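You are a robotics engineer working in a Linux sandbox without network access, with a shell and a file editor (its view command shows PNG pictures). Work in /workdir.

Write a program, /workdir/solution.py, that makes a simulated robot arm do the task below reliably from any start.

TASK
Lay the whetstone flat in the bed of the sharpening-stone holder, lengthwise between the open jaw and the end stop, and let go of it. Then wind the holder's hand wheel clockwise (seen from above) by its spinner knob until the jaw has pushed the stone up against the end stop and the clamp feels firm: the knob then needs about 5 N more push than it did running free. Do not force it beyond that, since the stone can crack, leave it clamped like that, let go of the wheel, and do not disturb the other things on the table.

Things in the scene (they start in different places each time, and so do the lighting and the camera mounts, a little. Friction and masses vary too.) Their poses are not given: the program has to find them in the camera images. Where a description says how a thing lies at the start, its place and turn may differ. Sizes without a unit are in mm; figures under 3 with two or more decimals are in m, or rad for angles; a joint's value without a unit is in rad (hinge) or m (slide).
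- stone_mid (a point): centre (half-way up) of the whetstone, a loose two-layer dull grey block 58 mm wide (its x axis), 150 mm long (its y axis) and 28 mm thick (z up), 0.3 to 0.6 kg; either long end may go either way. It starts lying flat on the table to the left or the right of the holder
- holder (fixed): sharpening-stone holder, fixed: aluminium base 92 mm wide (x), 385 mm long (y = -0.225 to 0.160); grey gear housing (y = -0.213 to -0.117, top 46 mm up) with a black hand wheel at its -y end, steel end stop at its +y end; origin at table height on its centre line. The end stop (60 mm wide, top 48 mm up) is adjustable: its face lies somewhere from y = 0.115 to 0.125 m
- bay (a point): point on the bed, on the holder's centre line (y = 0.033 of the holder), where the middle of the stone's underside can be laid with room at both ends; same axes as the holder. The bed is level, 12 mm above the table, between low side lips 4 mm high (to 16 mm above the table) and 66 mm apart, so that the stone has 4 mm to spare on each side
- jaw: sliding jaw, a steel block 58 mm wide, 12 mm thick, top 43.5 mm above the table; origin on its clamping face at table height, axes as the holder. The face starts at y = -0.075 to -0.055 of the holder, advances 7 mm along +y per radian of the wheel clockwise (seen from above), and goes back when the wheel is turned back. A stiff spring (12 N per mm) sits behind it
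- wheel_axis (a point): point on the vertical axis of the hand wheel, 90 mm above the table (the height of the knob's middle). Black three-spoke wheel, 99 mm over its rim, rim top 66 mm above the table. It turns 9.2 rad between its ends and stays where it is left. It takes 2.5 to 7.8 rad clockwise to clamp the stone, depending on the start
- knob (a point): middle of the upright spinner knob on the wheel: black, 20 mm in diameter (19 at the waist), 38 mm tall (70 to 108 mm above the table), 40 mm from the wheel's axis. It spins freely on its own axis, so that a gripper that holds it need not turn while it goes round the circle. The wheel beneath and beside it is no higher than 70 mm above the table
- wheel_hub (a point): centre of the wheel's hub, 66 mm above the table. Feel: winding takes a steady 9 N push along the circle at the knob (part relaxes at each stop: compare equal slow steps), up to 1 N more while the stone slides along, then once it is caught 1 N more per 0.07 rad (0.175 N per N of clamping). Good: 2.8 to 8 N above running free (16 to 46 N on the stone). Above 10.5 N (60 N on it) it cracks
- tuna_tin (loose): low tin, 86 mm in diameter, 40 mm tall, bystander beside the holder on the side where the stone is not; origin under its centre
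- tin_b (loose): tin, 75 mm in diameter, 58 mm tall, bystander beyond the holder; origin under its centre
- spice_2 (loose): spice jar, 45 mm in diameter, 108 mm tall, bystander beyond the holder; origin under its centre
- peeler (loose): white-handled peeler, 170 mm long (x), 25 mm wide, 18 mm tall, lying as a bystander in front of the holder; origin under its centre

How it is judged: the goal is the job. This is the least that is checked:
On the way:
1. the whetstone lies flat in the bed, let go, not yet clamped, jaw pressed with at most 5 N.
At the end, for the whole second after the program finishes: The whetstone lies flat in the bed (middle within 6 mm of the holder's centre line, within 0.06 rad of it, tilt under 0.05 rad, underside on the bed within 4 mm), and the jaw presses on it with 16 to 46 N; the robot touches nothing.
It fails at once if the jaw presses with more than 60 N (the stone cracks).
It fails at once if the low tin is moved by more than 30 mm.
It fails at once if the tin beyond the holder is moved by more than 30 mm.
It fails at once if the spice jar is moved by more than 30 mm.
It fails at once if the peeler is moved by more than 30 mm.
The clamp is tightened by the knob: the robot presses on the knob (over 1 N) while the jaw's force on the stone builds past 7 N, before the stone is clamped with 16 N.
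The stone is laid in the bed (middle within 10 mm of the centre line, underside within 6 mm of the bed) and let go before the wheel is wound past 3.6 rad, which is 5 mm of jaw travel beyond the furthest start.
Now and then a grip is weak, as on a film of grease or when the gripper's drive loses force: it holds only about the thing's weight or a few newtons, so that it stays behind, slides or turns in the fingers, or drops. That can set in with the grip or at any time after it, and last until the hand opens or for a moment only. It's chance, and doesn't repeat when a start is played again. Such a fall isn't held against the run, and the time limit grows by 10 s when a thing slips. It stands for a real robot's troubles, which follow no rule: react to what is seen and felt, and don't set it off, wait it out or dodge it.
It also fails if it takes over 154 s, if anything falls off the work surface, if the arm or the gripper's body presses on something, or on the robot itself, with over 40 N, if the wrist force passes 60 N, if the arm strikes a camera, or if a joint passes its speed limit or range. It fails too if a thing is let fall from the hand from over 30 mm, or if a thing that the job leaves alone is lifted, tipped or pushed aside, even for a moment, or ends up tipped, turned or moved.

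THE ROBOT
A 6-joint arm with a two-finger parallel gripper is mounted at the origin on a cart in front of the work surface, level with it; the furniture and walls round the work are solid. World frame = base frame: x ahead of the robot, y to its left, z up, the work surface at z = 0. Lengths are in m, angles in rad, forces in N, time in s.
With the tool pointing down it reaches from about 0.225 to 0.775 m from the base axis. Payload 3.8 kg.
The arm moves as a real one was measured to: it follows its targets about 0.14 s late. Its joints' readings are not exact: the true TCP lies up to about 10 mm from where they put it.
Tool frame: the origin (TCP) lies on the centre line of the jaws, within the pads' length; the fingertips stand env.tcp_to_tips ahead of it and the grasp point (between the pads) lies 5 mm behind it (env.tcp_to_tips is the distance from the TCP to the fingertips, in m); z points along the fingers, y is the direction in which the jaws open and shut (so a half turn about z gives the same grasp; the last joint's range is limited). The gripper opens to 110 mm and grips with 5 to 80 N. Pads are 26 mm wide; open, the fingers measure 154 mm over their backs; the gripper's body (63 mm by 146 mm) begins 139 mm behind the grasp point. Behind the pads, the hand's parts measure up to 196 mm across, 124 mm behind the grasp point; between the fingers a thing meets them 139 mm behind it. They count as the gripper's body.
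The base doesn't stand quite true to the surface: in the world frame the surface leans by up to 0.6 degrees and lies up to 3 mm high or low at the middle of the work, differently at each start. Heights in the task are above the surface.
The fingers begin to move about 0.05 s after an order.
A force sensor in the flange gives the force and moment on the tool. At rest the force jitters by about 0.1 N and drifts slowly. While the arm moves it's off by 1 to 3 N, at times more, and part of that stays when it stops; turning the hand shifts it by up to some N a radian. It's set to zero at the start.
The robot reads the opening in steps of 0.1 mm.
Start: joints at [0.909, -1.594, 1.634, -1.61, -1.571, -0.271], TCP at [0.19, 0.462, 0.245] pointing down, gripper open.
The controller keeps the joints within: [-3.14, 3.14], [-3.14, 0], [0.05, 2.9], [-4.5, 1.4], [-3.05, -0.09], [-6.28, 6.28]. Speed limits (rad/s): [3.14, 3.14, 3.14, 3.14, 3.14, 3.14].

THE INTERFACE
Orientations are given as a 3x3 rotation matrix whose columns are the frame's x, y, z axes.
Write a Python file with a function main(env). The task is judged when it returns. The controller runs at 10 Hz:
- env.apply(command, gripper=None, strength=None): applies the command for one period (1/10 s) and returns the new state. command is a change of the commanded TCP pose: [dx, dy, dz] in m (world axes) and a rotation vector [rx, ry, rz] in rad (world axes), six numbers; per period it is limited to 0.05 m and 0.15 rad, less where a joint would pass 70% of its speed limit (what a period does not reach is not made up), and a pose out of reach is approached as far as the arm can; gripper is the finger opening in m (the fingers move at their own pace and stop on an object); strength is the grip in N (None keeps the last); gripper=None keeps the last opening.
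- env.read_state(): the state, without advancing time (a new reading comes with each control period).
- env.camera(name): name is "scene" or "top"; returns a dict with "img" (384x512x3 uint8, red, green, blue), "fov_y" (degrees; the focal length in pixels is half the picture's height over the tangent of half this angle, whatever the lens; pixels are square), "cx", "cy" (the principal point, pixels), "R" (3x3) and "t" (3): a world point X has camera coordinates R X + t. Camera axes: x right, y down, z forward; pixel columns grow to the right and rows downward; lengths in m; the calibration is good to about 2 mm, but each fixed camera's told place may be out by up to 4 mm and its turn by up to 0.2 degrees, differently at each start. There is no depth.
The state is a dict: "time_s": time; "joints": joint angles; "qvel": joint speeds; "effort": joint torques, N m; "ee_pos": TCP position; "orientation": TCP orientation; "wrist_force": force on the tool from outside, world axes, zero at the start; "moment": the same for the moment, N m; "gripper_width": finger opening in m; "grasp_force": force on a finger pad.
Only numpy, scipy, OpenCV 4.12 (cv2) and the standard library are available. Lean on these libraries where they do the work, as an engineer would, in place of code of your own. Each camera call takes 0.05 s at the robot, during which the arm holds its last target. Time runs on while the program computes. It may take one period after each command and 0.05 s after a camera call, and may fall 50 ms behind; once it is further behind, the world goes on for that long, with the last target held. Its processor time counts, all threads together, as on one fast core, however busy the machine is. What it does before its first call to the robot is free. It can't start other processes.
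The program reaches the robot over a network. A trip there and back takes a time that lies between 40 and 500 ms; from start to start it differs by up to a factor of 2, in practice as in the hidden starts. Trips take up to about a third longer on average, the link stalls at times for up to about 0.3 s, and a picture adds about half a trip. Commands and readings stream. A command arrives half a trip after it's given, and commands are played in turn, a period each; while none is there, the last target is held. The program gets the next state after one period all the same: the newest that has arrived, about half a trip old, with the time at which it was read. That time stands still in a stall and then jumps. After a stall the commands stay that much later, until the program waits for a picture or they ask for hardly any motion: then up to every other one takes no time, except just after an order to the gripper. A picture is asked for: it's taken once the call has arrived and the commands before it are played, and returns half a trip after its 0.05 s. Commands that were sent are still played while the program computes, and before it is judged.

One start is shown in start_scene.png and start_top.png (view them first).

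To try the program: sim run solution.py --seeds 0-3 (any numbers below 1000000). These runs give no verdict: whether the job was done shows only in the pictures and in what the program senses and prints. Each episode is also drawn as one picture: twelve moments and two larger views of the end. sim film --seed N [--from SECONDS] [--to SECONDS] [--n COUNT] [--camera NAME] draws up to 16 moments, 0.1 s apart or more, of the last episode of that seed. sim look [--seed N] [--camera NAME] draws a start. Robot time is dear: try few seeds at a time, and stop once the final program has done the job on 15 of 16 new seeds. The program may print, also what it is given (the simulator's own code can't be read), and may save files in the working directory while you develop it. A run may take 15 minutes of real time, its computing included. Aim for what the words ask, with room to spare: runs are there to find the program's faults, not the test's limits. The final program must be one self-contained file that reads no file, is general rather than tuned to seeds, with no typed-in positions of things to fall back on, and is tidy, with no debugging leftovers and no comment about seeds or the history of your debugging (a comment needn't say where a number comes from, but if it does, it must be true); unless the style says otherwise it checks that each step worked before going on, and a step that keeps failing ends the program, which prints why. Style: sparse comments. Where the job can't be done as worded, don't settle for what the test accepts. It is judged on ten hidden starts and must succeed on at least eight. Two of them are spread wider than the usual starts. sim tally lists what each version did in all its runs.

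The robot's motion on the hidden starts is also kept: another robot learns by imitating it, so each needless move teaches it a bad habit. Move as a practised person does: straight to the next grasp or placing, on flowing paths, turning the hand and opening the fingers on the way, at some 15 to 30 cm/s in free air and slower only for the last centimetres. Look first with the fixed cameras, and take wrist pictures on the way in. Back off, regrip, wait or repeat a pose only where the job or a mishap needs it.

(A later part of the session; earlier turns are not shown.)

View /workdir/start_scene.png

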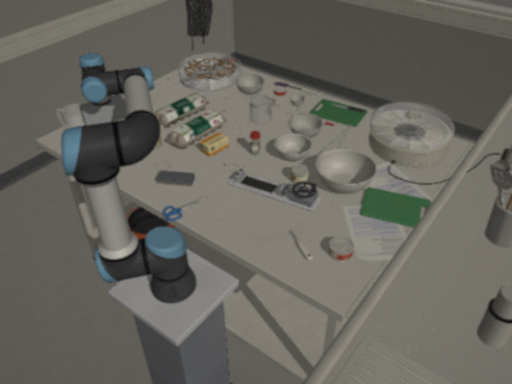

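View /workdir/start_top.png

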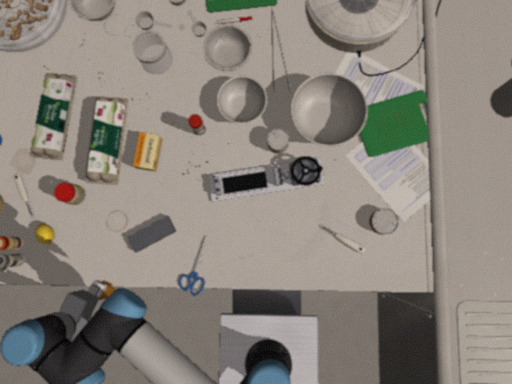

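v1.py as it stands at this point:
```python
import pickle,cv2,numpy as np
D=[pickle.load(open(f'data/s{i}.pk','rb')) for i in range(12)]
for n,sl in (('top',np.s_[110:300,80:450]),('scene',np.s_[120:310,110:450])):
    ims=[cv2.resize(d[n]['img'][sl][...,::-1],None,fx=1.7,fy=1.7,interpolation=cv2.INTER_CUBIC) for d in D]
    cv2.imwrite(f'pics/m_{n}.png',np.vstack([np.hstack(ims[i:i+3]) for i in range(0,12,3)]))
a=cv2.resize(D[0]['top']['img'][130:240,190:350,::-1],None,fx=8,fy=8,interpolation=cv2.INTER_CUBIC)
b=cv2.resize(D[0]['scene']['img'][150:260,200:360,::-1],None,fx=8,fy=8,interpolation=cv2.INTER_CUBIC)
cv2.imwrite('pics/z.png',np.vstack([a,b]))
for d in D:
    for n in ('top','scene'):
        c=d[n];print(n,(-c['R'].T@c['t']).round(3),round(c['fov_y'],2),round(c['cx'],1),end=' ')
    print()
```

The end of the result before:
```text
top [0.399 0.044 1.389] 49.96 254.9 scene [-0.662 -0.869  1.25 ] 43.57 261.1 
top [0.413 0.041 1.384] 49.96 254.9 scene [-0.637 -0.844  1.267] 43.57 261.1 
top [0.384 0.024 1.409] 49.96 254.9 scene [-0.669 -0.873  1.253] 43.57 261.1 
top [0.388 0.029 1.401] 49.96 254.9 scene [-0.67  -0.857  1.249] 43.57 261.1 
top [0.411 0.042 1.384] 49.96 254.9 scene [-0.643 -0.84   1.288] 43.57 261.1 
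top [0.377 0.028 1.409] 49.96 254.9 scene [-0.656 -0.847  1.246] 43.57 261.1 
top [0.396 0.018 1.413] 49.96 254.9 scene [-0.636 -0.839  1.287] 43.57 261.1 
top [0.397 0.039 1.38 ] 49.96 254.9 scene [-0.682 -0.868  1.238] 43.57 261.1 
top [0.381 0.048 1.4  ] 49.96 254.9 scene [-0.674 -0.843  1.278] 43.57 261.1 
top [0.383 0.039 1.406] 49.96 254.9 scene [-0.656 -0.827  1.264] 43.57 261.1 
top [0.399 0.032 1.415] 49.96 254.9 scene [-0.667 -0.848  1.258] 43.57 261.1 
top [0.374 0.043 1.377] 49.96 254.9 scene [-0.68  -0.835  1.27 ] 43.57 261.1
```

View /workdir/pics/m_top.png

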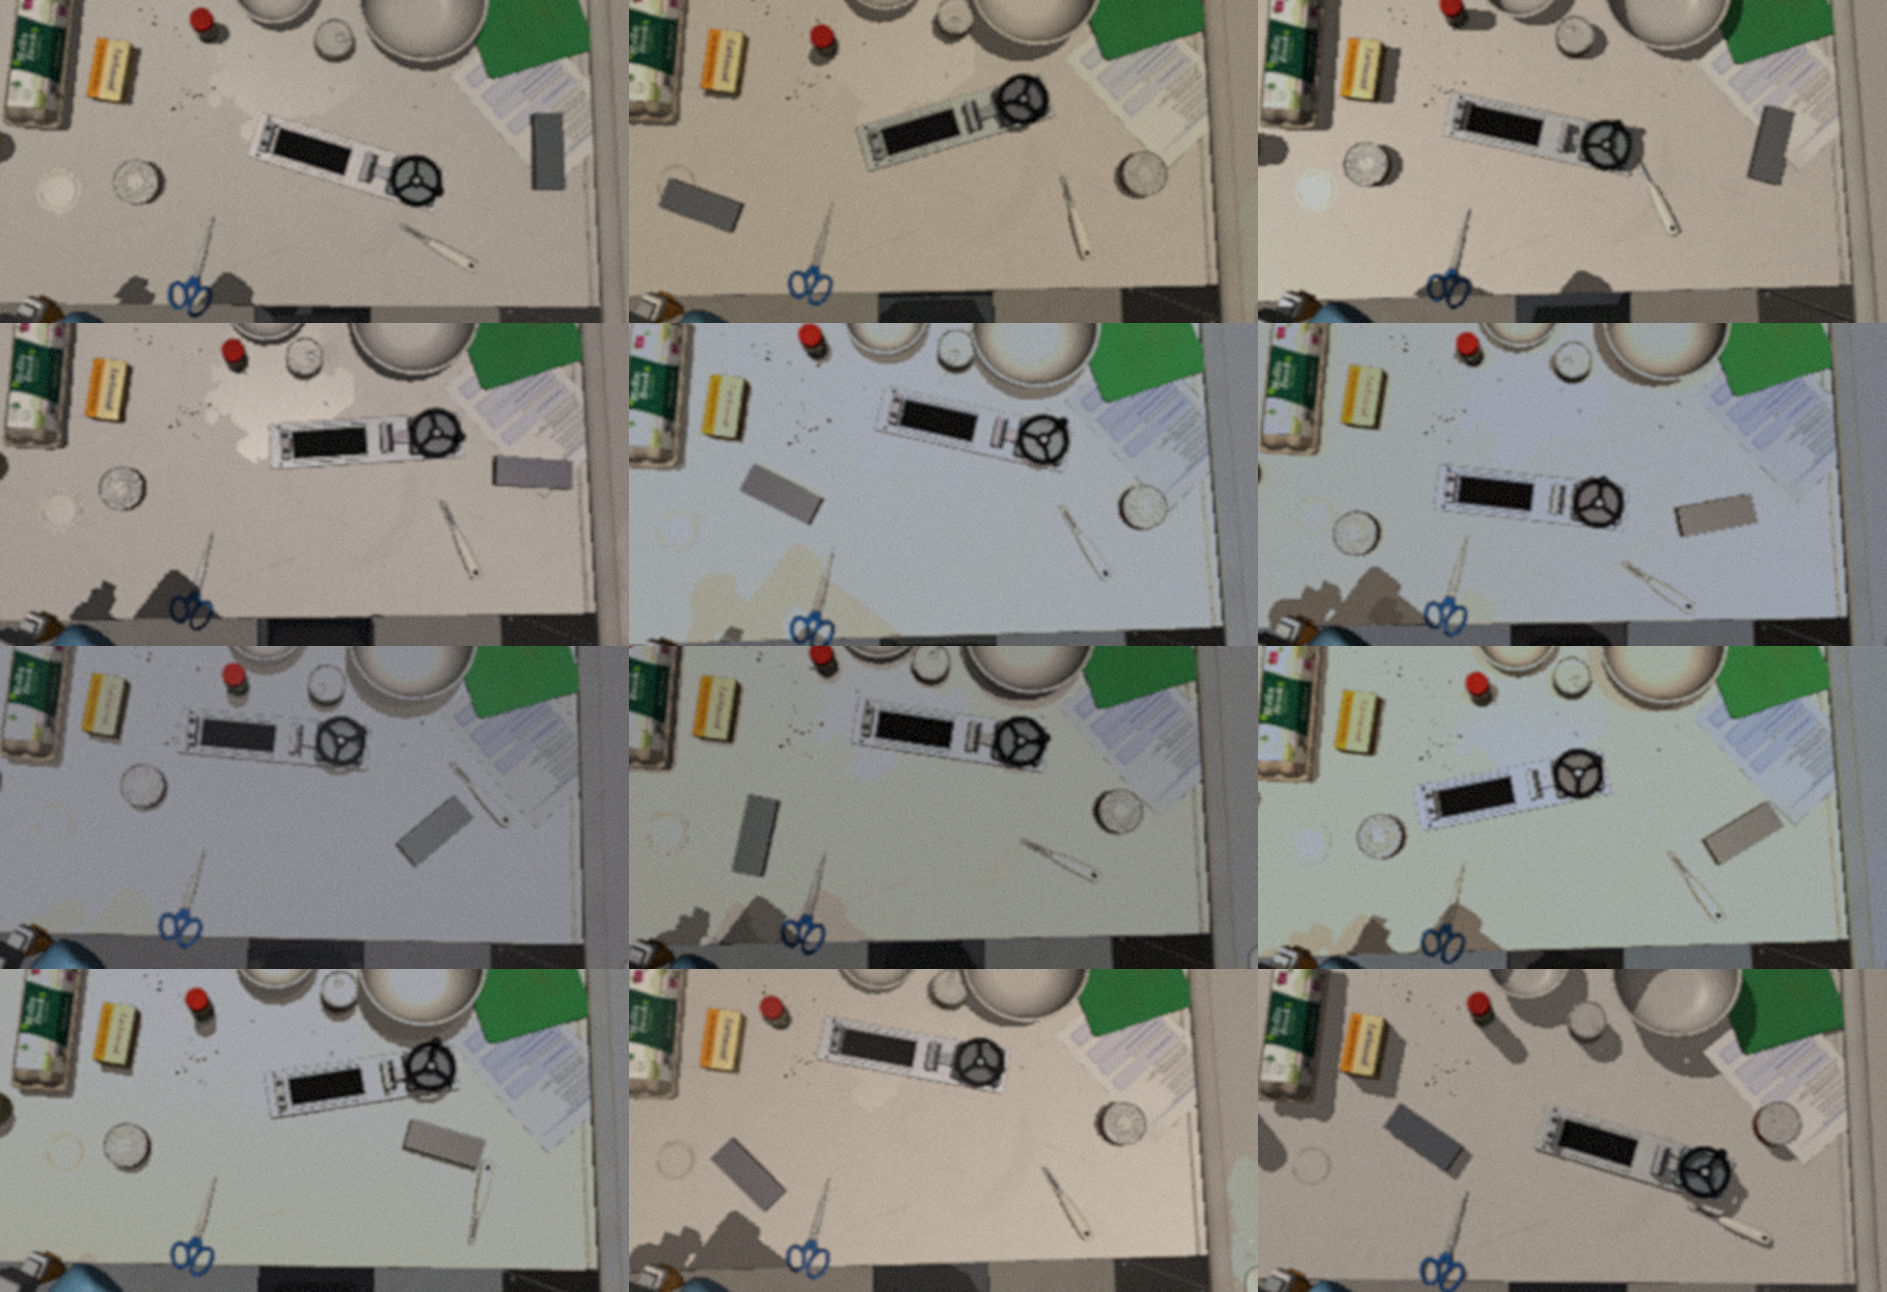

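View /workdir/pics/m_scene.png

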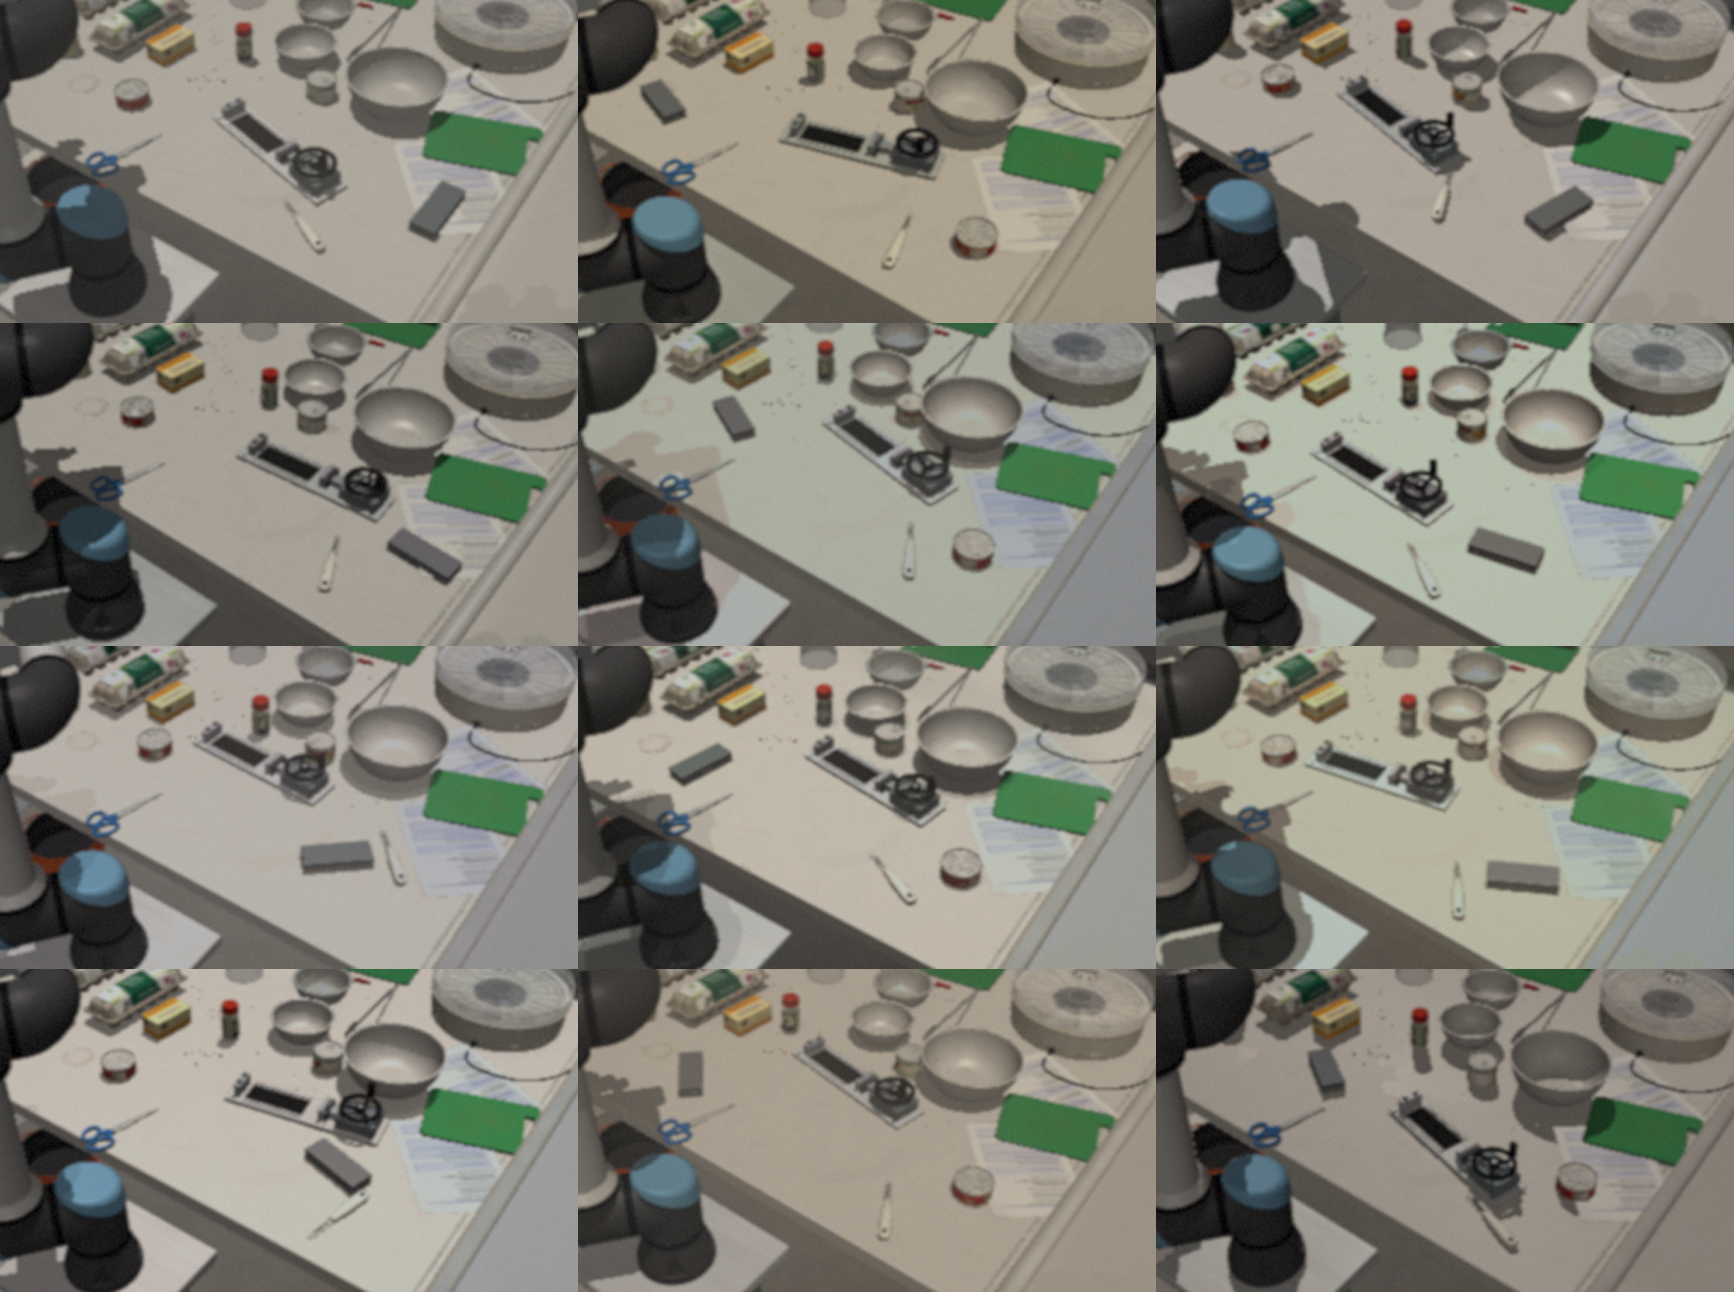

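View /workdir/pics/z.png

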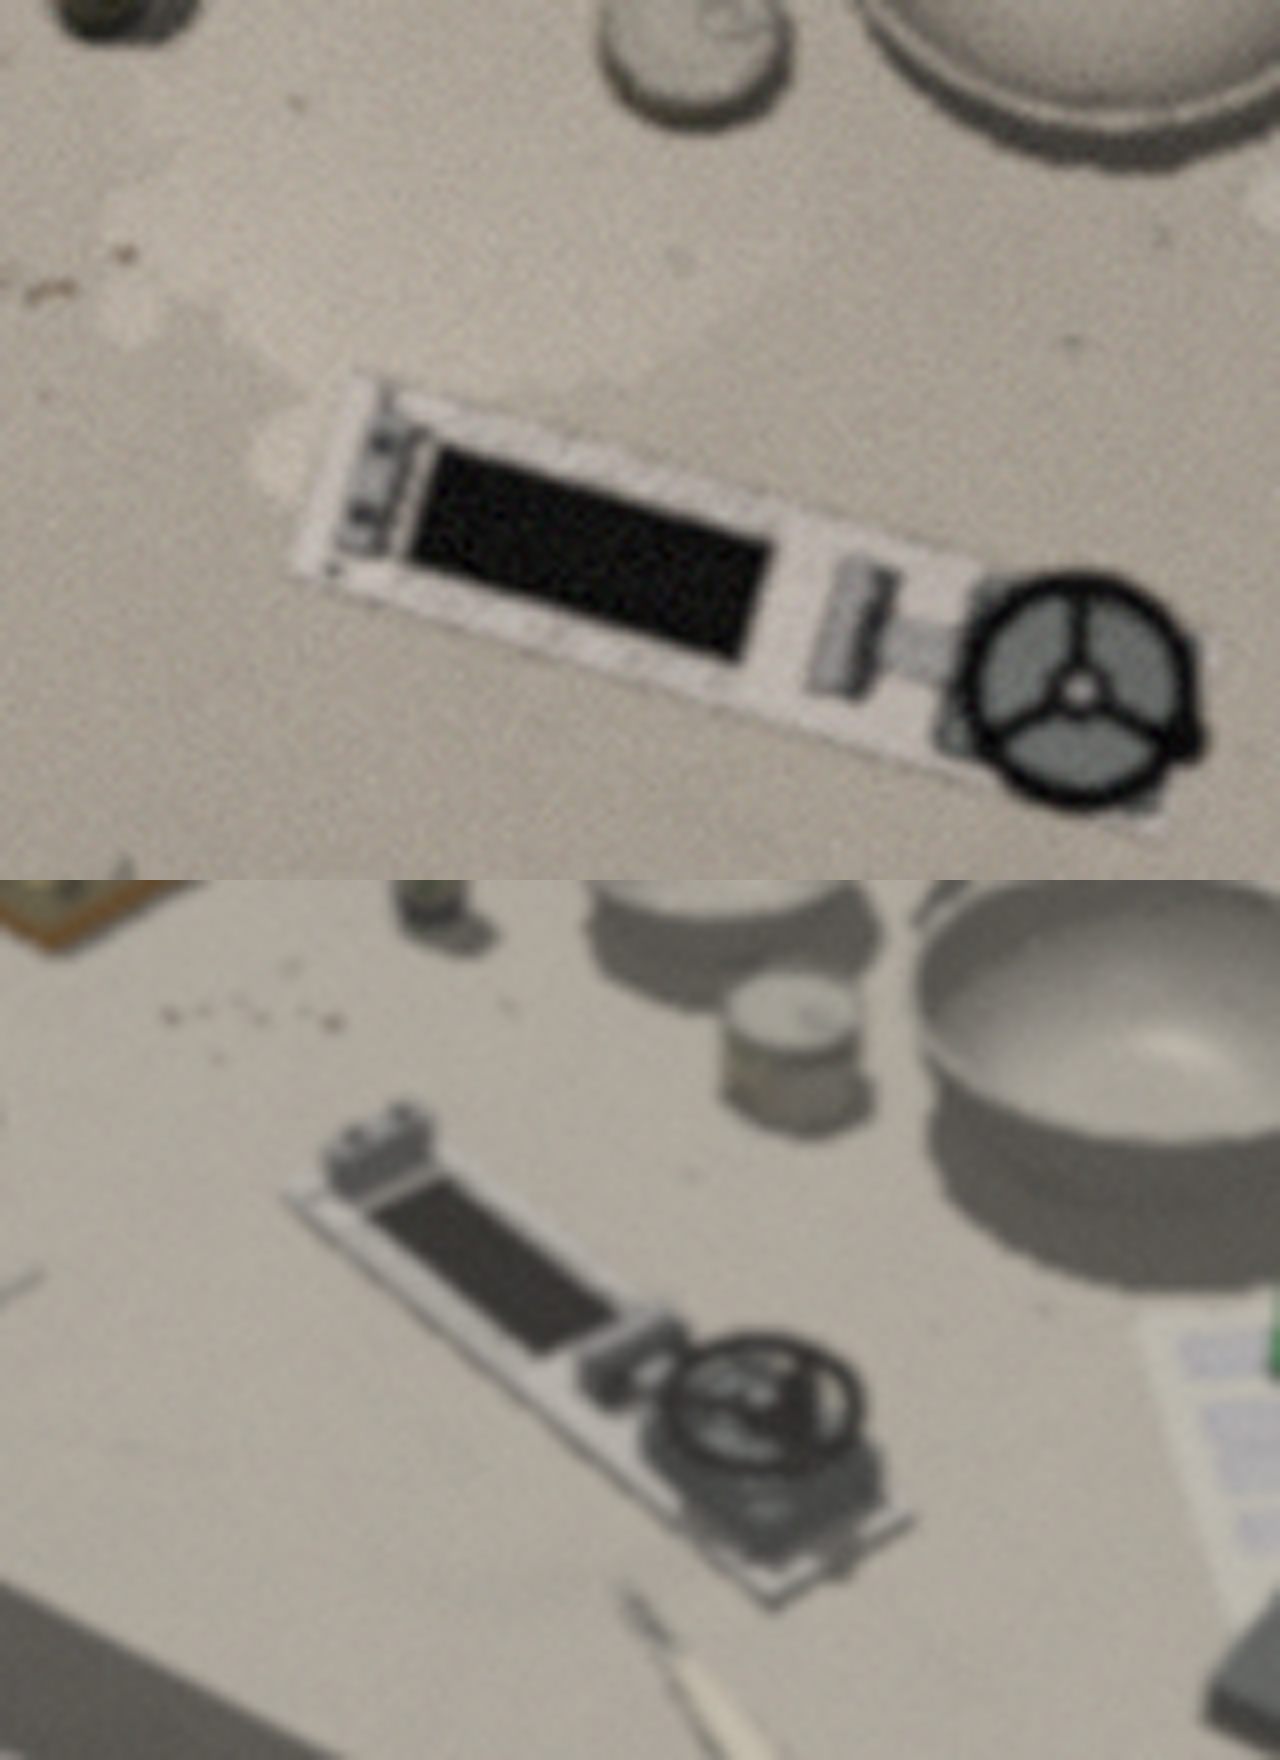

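```bash
cd /workdir; cat > p0.py <<'E'
import pickle,cv2,numpy as np,time
from scipy.ndimage import map_coordinates
from scipy.optimize import least_squares
def proj(c,P):
    q=np.asarray(P)@c['R'].T+c['t']; f=192/np.tan(np.radians(c['fov_y'])/2)
    return q[...,:2]/q[...,2:]*f+[c['cx'],c['cy']]
def rz(a): return np.array([[np.cos(a),-np.sin(a),0],[np.sin(a),np.cos(a),0],[0,0,1]])
def rect(c,pose,xs,ys,z):
    X,Y=np.meshgrid(xs,ys,indexing='ij');P=np.stack([X,Y,0*X+z],-1)@rz(pose[2]).T+[pose[0],pose[1],0]
    u=proj(c,P).astype('f4');return cv2.remap(c['img'],u[...,0],u[...,1],cv2.INTER_CUBIC)
def edges(c,P,N,span):
    g=c['img'].mean(2);s=np.linspace(-span,span,33)
    u=proj(c,P[:,None]+s[:,None]*N[:,None]);v=map_coordinates(g,[u[...,1],u[...,0]],order=3)
    d=np.gradient(v,axis=1);k=d[:,1:-1].argmax(1)+1;i=np.arange(len(k))
    a,b,e=d[i,k-1],d[i,k],d[i,k+1]
    return s[k]+np.clip(.5*(a-e)/(a-2*b+e-1e-9),-1,1)*(s[1]-s[0])
D=[pickle.load(open(f'data/s{i}.pk','rb')) for i in range(12)]
out=[];out2=[]
for d in D:
    c=d['top'];xs=np.arange(.25,.8,.002);ys=np.arange(-.4,.4,.002)
    g=rect(c,(0,0,0),xs,ys,.012).mean(2)
    m=cv2.morphologyEx((g<.45*np.median(g)).astype('u1'),cv2.MORPH_OPEN,np.ones((9,9)))
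    best=[]
    for k in cv2.findContours(m,0,1)[0]:
        (a,b),(w,h),an=cv2.minAreaRect(k)
        if w<h:w,h,an=h,w,an+90
        best.append((abs(w-70)+abs(h-25)+g[int(b),int(a)]/5+100*(abs(ys[int(a)])>.25),a,b,w,h,an))
    _,a,b,w,h,an=min(best);an=(an+90)%180-90
    res=[]
    for n in ('top','scene'):
        c=d[n]
        p=np.array([xs[0]+b*.002,ys[0]+a*.002,-np.radians(an),.025,.07])
        for it in range(4):
            t=np.linspace(-.8,.8,20);o=t*0
            P=np.vstack([np.c_[o+sg*p[3],t*p[4],o+.012] for sg in(1,-1)]+[np.c_[t*p[3]*.8,o+sg*p[4],o+.012] for sg in(1,-1)])
            N=np.repeat([[1,0,0],[-1,0,0],[0,1,0],[0,-1,0]],20,0);R=rz(p[2])
            e=edges(c,P@R.T+[p[0],p[1],0],N@R.T,.009 if it<2 else .005)
            J=np.c_[(N@R.T)[:,:2],P[:,0]*N[:,1]-P[:,1]*N[:,0],abs(N[:,:2])]
            p+=least_squares(lambda x:J@x-e,np.zeros(5),loss='soft_l1',f_scale=.0005).x
        res.append(p)
    c=d['top'];p=res[0];R=rz(p[2]);q=np.array([0,-.205,.0495])
    for it in range(4):
        t=np.linspace(0,6.28,60);N=np.c_[np.cos(t),np.sin(t),0*t];P=N*q[2]+[q[0],q[1],.061]
        e=edges(c,P@R.T+[p[0],p[1],0],N@R.T,.009 if it<2 else .005);J=np.c_[N[:,:2],1+0*t]
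        q+=least_squares(lambda x:J@x-e,np.zeros(3),loss='soft_l1',f_scale=.0005).x
    print(p.round(4),((res[1]-p)*1e3).round(1),(q*1e3).round(1))
    out.append(rect(c,p,np.arange(.07,-.07,-.0005),np.arange(.14,-.29,-.0005),.04))
    out2.append(rect(c,p,np.arange(.07,-.07,-.0005),np.arange(.14,-.29,-.0005),.012))
cv2.imwrite('pics/z.png',np.vstack([np.hstack(out[i:i+2]) for i in range(0,12,2)]+[np.hstack([np.mean(out,0),np.mean(out2,0)]).astype('u1')])[...,::-1])
E
python3 p0.py
```

View /workdir/pics/z.png

```text
[ 0.5339  0.0217 -0.2952  0.0263  0.0732] [-0.7  1.7 -0.6 -0.3 -0.7] [ 1.000e-01 -2.049e+02  4.870e+01]
[0.5403 0.0422 0.2655 0.0266 0.073 ] [ 6.4 -1.9  5.6 -1.4 -0.6] [ 2.000e-01 -2.033e+02  4.910e+01]
[ 0.5738  0.1474 -0.2505  0.0264  0.0811] [-5.  -0.5  1.9 -1.2 -8.1] [ 2.00e-01 -2.14e+02  4.93e+01]
[ 0.5763 -0.025   0.0509  0.0265  0.0734] [-1.1  1.1 -3.2 -0.8 -1.8] [  -1.9 -202.8   50.1]
[ 0.6468  0.0007 -0.2538  0.0267  0.0728] [ 1.9  3.2 15.5 -0.3 -0.6] [ 1.000e-01 -2.031e+02  4.850e+01]
[ 0.4888  0.1559 -0.1319  0.0265  0.0731] [-0.7  0.6 -1.3 -1.7 -1.3] [   0.8 -202.7   49.4]
[ 0.6356  0.1511 -0.0719  0.0272  0.0739] [ 5.9  6.7 -8.  -0.9 -1.4] [  -0.8 -204.5   49.3]
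[ 0.6455  0.0355 -0.1619  0.0267  0.0742] [ -2.7   0.  -13.3  -0.8  -1.3] [  -4.2 -203.5   51.4]
[0.5327 0.1864 0.1697 0.0265 0.0729] [ 8.8  2.   5.9 -0.4 -0.2] [   0.4 -204.5   48.8]
[ 0.5934 -0.0033  0.1641  0.0261  0.0734] [-1.8  5.3  5.  -0.9 -0.8] [  -1.4 -203.    49.8]
[ 0.668   0.1117 -0.2097  0.0268  0.0757] [ 7.7  2.3  1.3 -0.6 -3. ] [  -2.7 -203.6   51.2]
[ 0.4941 -0.0435 -0.2793  0.0266  0.0729] [-4.2 -2.5  5.9 -2.  -1.1] [  -0.6 -204.6   48.6]
```

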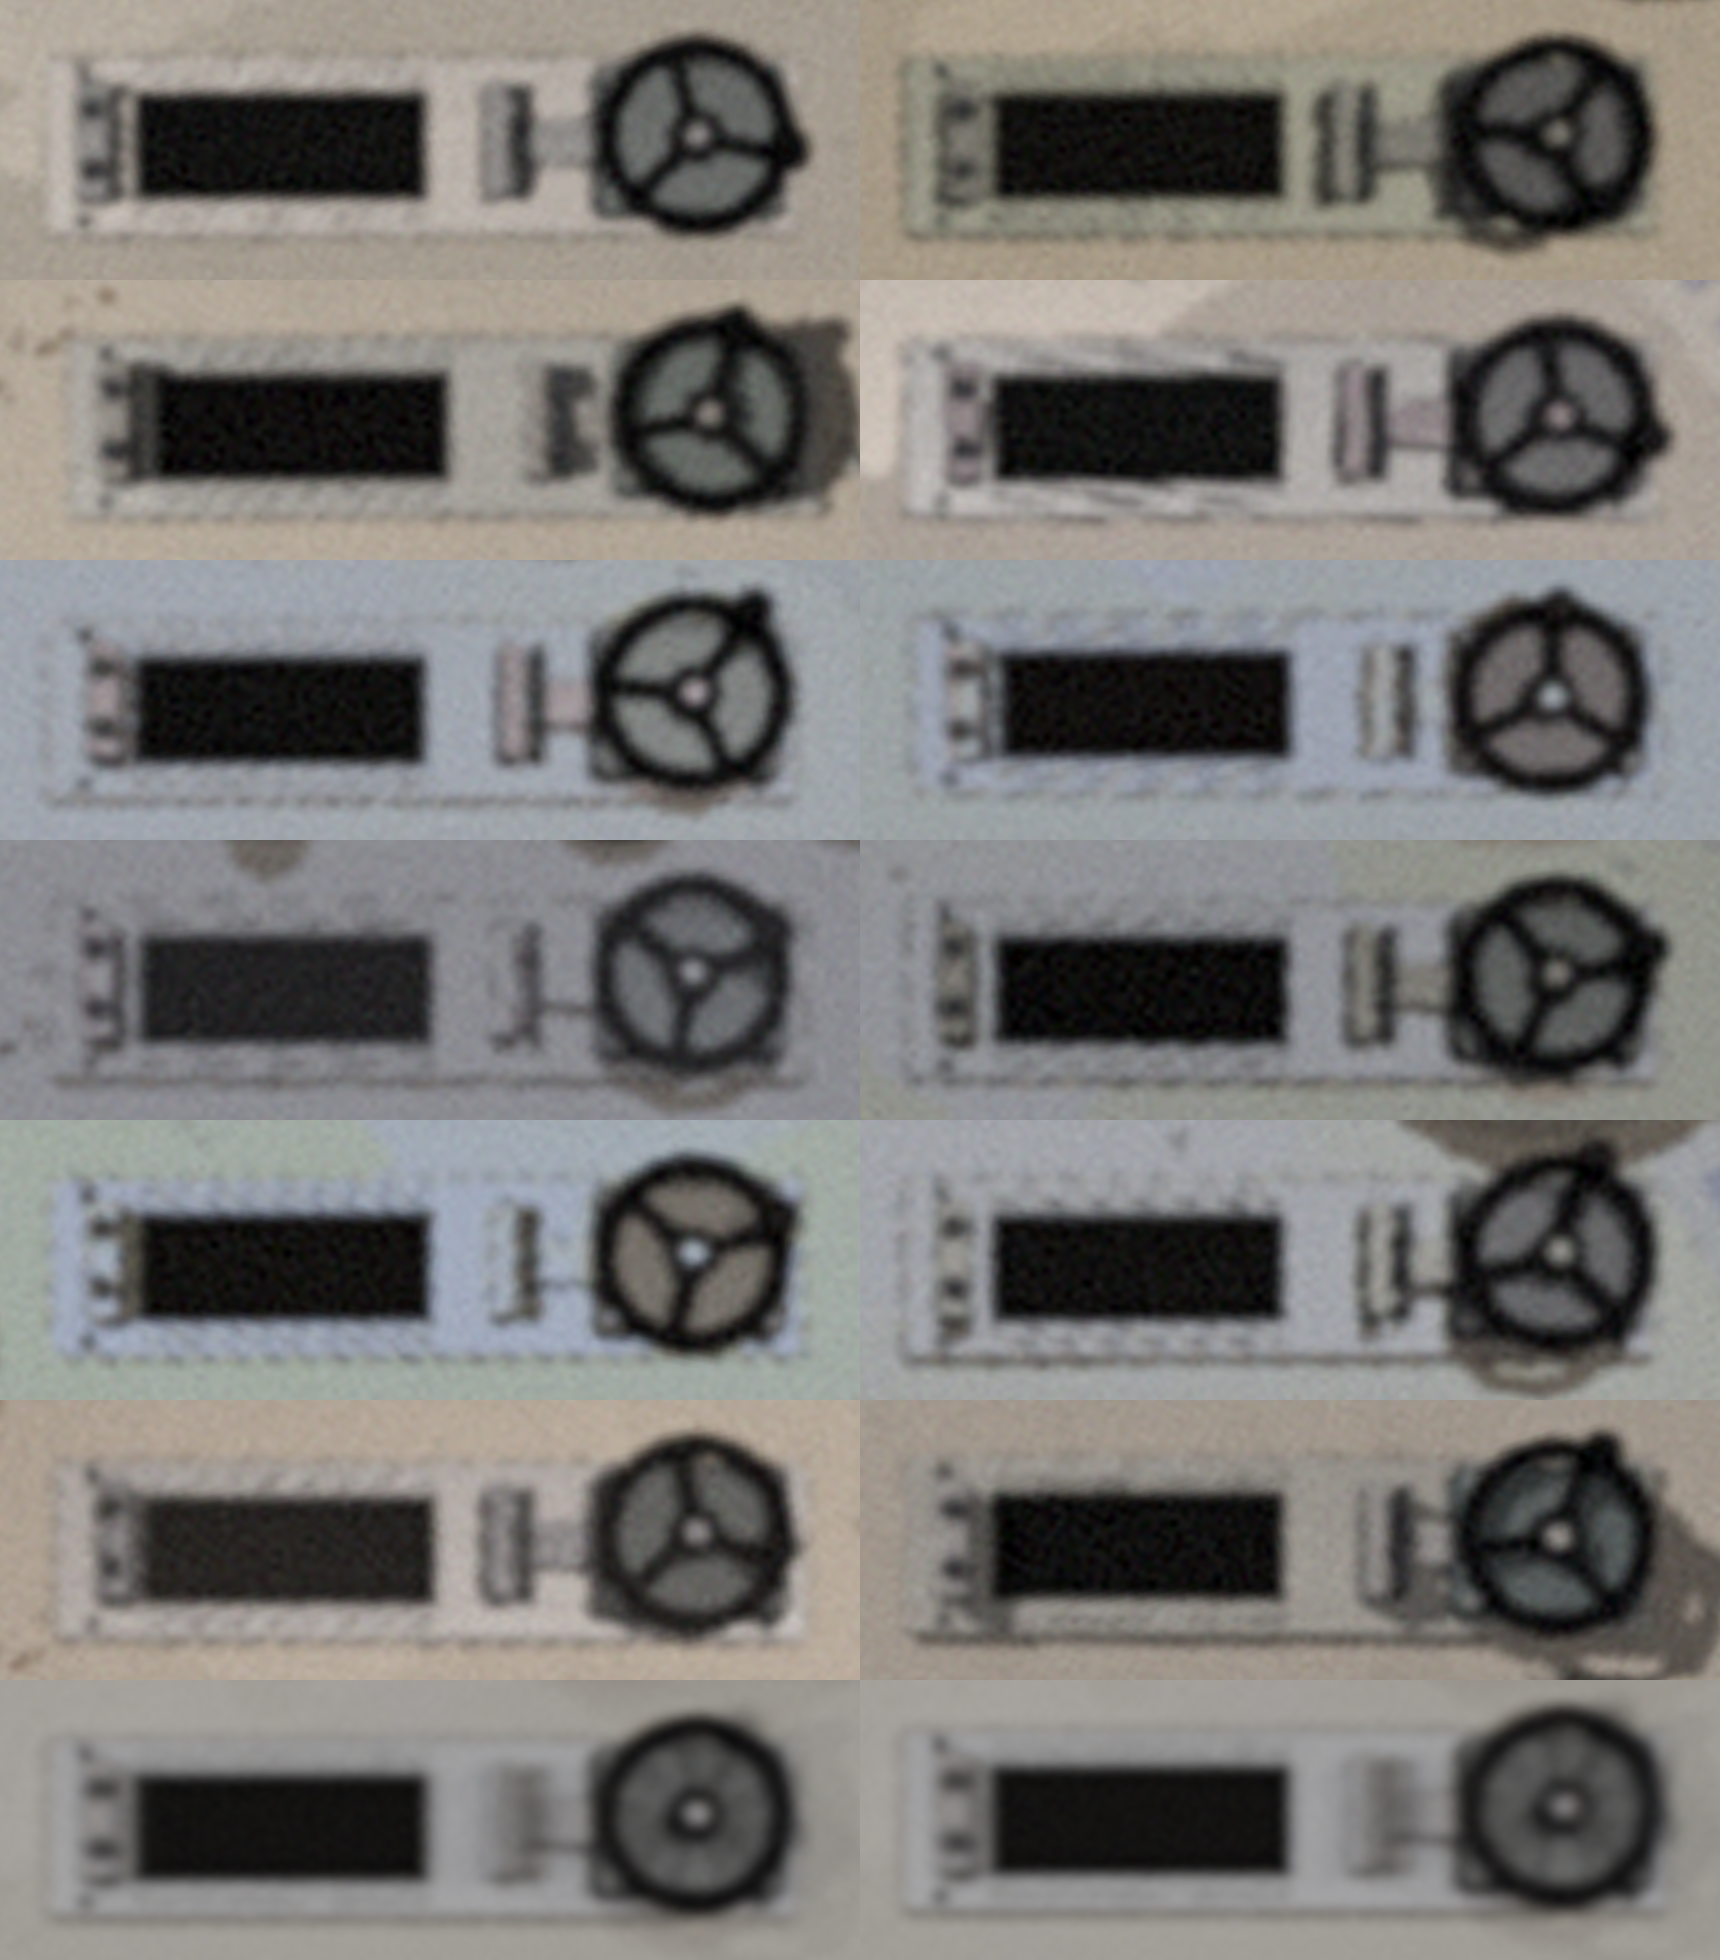

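```bash
cd /workdir; cat > vis.py <<'E'
import cv2
import numpy as np
from scipy.ndimage import map_coordinates
from scipy.optimize import least_squares, minimize
from scipy.spatial.transform import Rotation

cv2.setNumThreads(1)

STONE_W, STONE_L, STONE_H = 0.058, 0.150, 0.028
BED_Z = 0.012
PAD_W, PAD_L, PAD_Y = 0.053, 0.146, 0.039      # black mat on the bed, in the holder's frame
WHEEL_Y, HUB_Z, CRANK = -0.165, 0.066, 0.040


class Failure(Exception):
    pass


def wrap(a, period=2 * np.pi):
    return (a + period / 2) % period - period / 2


def heading(a):
    a = np.asarray(a, float)
    return np.stack([np.cos(a), np.sin(a), 0 * a], -1)


def to_world(pose, x, y, z):
    """Points given in the frame pose = (x, y, yaw)."""
    c, s = np.cos(pose[2]), np.sin(pose[2])
    return np.stack(np.broadcast_arrays(pose[0] + c * x - s * y, pose[1] + s * x + c * y, z), -1)


def to_local(pose, p):
    c, s = np.cos(pose[2]), np.sin(pose[2])
    dx, dy = p[0] - pose[0], p[1] - pose[1]
    return np.array([c * dx + s * dy, c * dy - s * dx])


class View:
    def __init__(self, shot):
        self.R, self.t = np.asarray(shot["R"]), np.asarray(shot["t"])
        self.rgb = shot["img"].astype(np.float32)
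        self.grey = self.rgb.mean(2)
        self.f = self.grey.shape[0] / 2 / np.tan(np.radians(shot["fov_y"]) / 2)
        self.c = np.array([shot["cx"], shot["cy"]])
        self.eye = -self.R.T @ self.t

    def pixels(self, p):
        q = p @ self.R.T + self.t
        return q[..., :2] / q[..., 2:] * self.f + self.c

    def sample(self, p, img=None):
        uv = self.pixels(p).astype(np.float32)
        grid = uv.reshape(-1, uv.shape[-2], 2)
        out = cv2.remap(self.grey if img is None else img, grid, None, cv2.INTER_CUBIC,
                        borderMode=cv2.BORDER_REPLICATE)
        return out.reshape(uv.shape[:-1] + out.shape[2:])

    def edges(self, p, normal, span):
        """Offset along each normal, and steepness, of the strongest dark-to-bright step."""
        s = np.linspace(-span, span, 25)
        slope = np.gradient(self.sample(p[:, None] + s[:, None] * normal[:, None]), axis=1)
        w = np.maximum(slope - 0.6 * slope.max(1, keepdims=True), 1e-9)
        w *= abs(s - s[slope.argmax(1)][:, None]) < 0.005
        return w @ s / w.sum(1), slope.max(1) / (s[1] - s[0])


def block_candidates(view, z, width, length, count):
    """Poses of evenly dark rectangles at height z over the arm's reach, best first."""
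    step = 0.004
    xs, ys = np.arange(0.15, 0.85, step), np.arange(-0.75, 0.75, step)
    plan = np.log(np.maximum(view.sample(to_world((0, 0, 0), xs[:, None], ys, z)), 0) + 25)
    w, l = round(width / step / 2), round(length / step / 2)
    inner, rim = (2 * l - 3, 2 * w - 3), 2
    best, best_yaw = np.full(plan.shape, -9, np.float32), np.zeros(plan.shape, np.float32)
    for yaw in np.arange(0, np.pi, np.pi / 30):
        corners = np.array([[0, 0], [len(ys), 0], [0, len(xs)], [len(ys), len(xs)]])
        turn = np.array([[np.cos(yaw), -np.sin(yaw)], [np.sin(yaw), np.cos(yaw)]])
        box = corners @ turn.T
        warp = np.c_[turn, -box.min(0)]
        g = cv2.warpAffine(plan, warp, tuple(np.ptp(box, axis=0).astype(int)), borderMode=cv2.BORDER_REPLICATE)
        mean = cv2.blur(g, inner)
        spread = cv2.sqrt(cv2.max(cv2.blur(g * g, inner) - mean * mean, 0))
        score = -5 * spread
        for band, shift, axis in (((inner[0], 3), w + rim, 0), ((3, inner[1]), l + rim, 1)):
            outside = cv2.blur(g, band)
            for sign in (1, -1):
                score += np.clip(np.roll(outside, sign * shift, axis) - mean, 0, 0.25)
        score = cv2.warpAffine(score, warp, plan.shape[::-1], flags=cv2.WARP_INVERSE_MAP | cv2.INTER_LINEAR)
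        best_yaw[score > best] = yaw
        best = np.maximum(best, score)
    found = []
    for _ in range(count):
        i, j = np.unravel_index(best.argmax(), best.shape)
        found.append((np.array([xs[i], ys[j], -best_yaw[i, j]]), float(best[i, j])))
        cv2.circle(best, (int(j), int(i)), 14, -9, -1)
    return found
E
cat > t1.py <<'E'
from vis import *
import pickle,time
ims=[]
for i in range(12):
    d=pickle.load(open(f'data/s{i}.pk','rb'));v=View(d['top']);t=time.process_time()
    c=block_candidates(v,.028,.058,.15,5);print(i,round(time.process_time()-t,2),[(p.round(2).tolist(),round(s,2)) for p,s in c])
    im=cv2.resize(d['top']['img'],None,fx=1.3,fy=1.3)
    for k,(p,s) in enumerate(c[:3]):
        cv2.polylines(im,[(v.pixels(to_world(p,np.array([1,1,-1,-1])*.029,np.array([1,-1,-1,1])*.075,.028))*1.3).astype('i4')],True,[(255,0,0),(0,255,0),(0,0,255)][k])
    ims.append(im[100:400])
cv2.imwrite('pics/z.png',np.vstack([np.hstack(ims[i:i+3]) for i in range(0,12,3)])[...,::-1])
d=pickle.load(open(f'data/s3.pk','rb'))
cv2.imwrite('pics/z2.png',cv2.resize(np.hstack([d['top']['img'],d['scene']['img']]),None,fx=2,fy=2,interpolation=cv2.INTER_CUBIC)[...,::-1])
E
python3 t1.py
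```

View /workdir/pics/z.png

View /workdir/pics/z2.png

```text
0 0.39 [([0.53, -0.44, -1.57], 0.89), ([0.15, -0.37, -1.68], 0.65), ([0.16, 0.69, -1.57], 0.53), ([0.15, -0.49, -1.78], 0.52), ([0.21, 0.73, -0.0], 0.51)]
1 0.36 [([0.41, 0.47, -2.72], 0.91), ([0.15, -0.37, -1.68], 0.62), ([0.16, 0.69, -1.26], 0.53), ([0.19, 0.02, -0.1], 0.53), ([0.16, 0.18, -1.47], 0.49)]
2 0.39 [([0.51, -0.39, -1.36], 0.9), ([0.21, 0.74, -3.04], 0.69), ([0.15, -0.38, -1.78], 0.64), ([0.16, -0.49, -1.78], 0.52), ([0.19, 0.02, -0.1], 0.52)]
3 0.35 [([0.51, -0.42, -0.0], 0.87), ([0.15, -0.38, -1.68], 0.57), ([0.21, 0.73, -0.0], 0.51), ([0.19, 0.03, -2.93], 0.5), ([0.15, -0.49, -1.88], 0.49)]
4 0.29 [([0.51, 0.31, -2.62], 0.88), ([0.16, 0.69, -1.26], 0.64), ([0.16, 0.18, -1.47], 0.56), ([0.15, -0.38, -1.78], 0.55), ([0.19, 0.03, -0.1], 0.55)]
5 0.3 [([0.43, -0.28, -0.21], 0.86), ([0.16, 0.18, -1.47], 0.63), ([0.21, 0.73, -0.0], 0.62), ([0.19, 0.02, -0.1], 0.62), ([0.15, -0.18, -1.68], 0.52)]
6 0.3 [([0.45, -0.24, -0.73], 0.87), ([0.63, 0.15, -3.04], 0.71), ([0.16, 0.7, -1.26], 0.67), ([0.2, 0.74, -3.04], 0.62), ([0.16, 0.18, -1.47], 0.6)]
7 0.31 [([0.44, 0.34, -1.36], 0.89), ([0.19, 0.02, -0.21], 0.6), ([0.15, -0.37, -1.78], 0.53), ([0.21, 0.73, -0.0], 0.49), ([0.16, 0.69, -1.57], 0.46)]
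8 0.31 [([0.45, -0.33, -0.42], 0.76), ([0.2, 0.72, -0.0], 0.64), ([0.19, -0.01, -2.93], 0.63), ([0.15, -0.38, -1.78], 0.5), ([0.15, -0.19, -1.68], 0.48)]
9 0.3 [([0.48, -0.23, -2.83], 0.68), ([0.16, 0.18, -1.47], 0.65), ([0.21, 0.73, -0.0], 0.61), ([0.15, -0.38, -1.78], 0.54), ([0.16, -0.18, -1.68], 0.47)]
10 0.3 [([0.42, 0.37, -2.41], 0.91), ([0.2, 0.05, -0.21], 0.7), ([0.67, 0.11, -2.93], 0.69), ([0.16, 0.18, -1.47], 0.6), ([0.15, -0.37, -1.68], 0.58)]
11 0.3 [([0.5, 0.29, -2.62], 0.74), ([0.77, 0.04, -0.52], 0.67), ([0.15, -0.37, -1.68], 0.57), ([0.67, -0.2, -2.62], 0.56), ([0.16, 0.69, -1.26], 0.53)]
```

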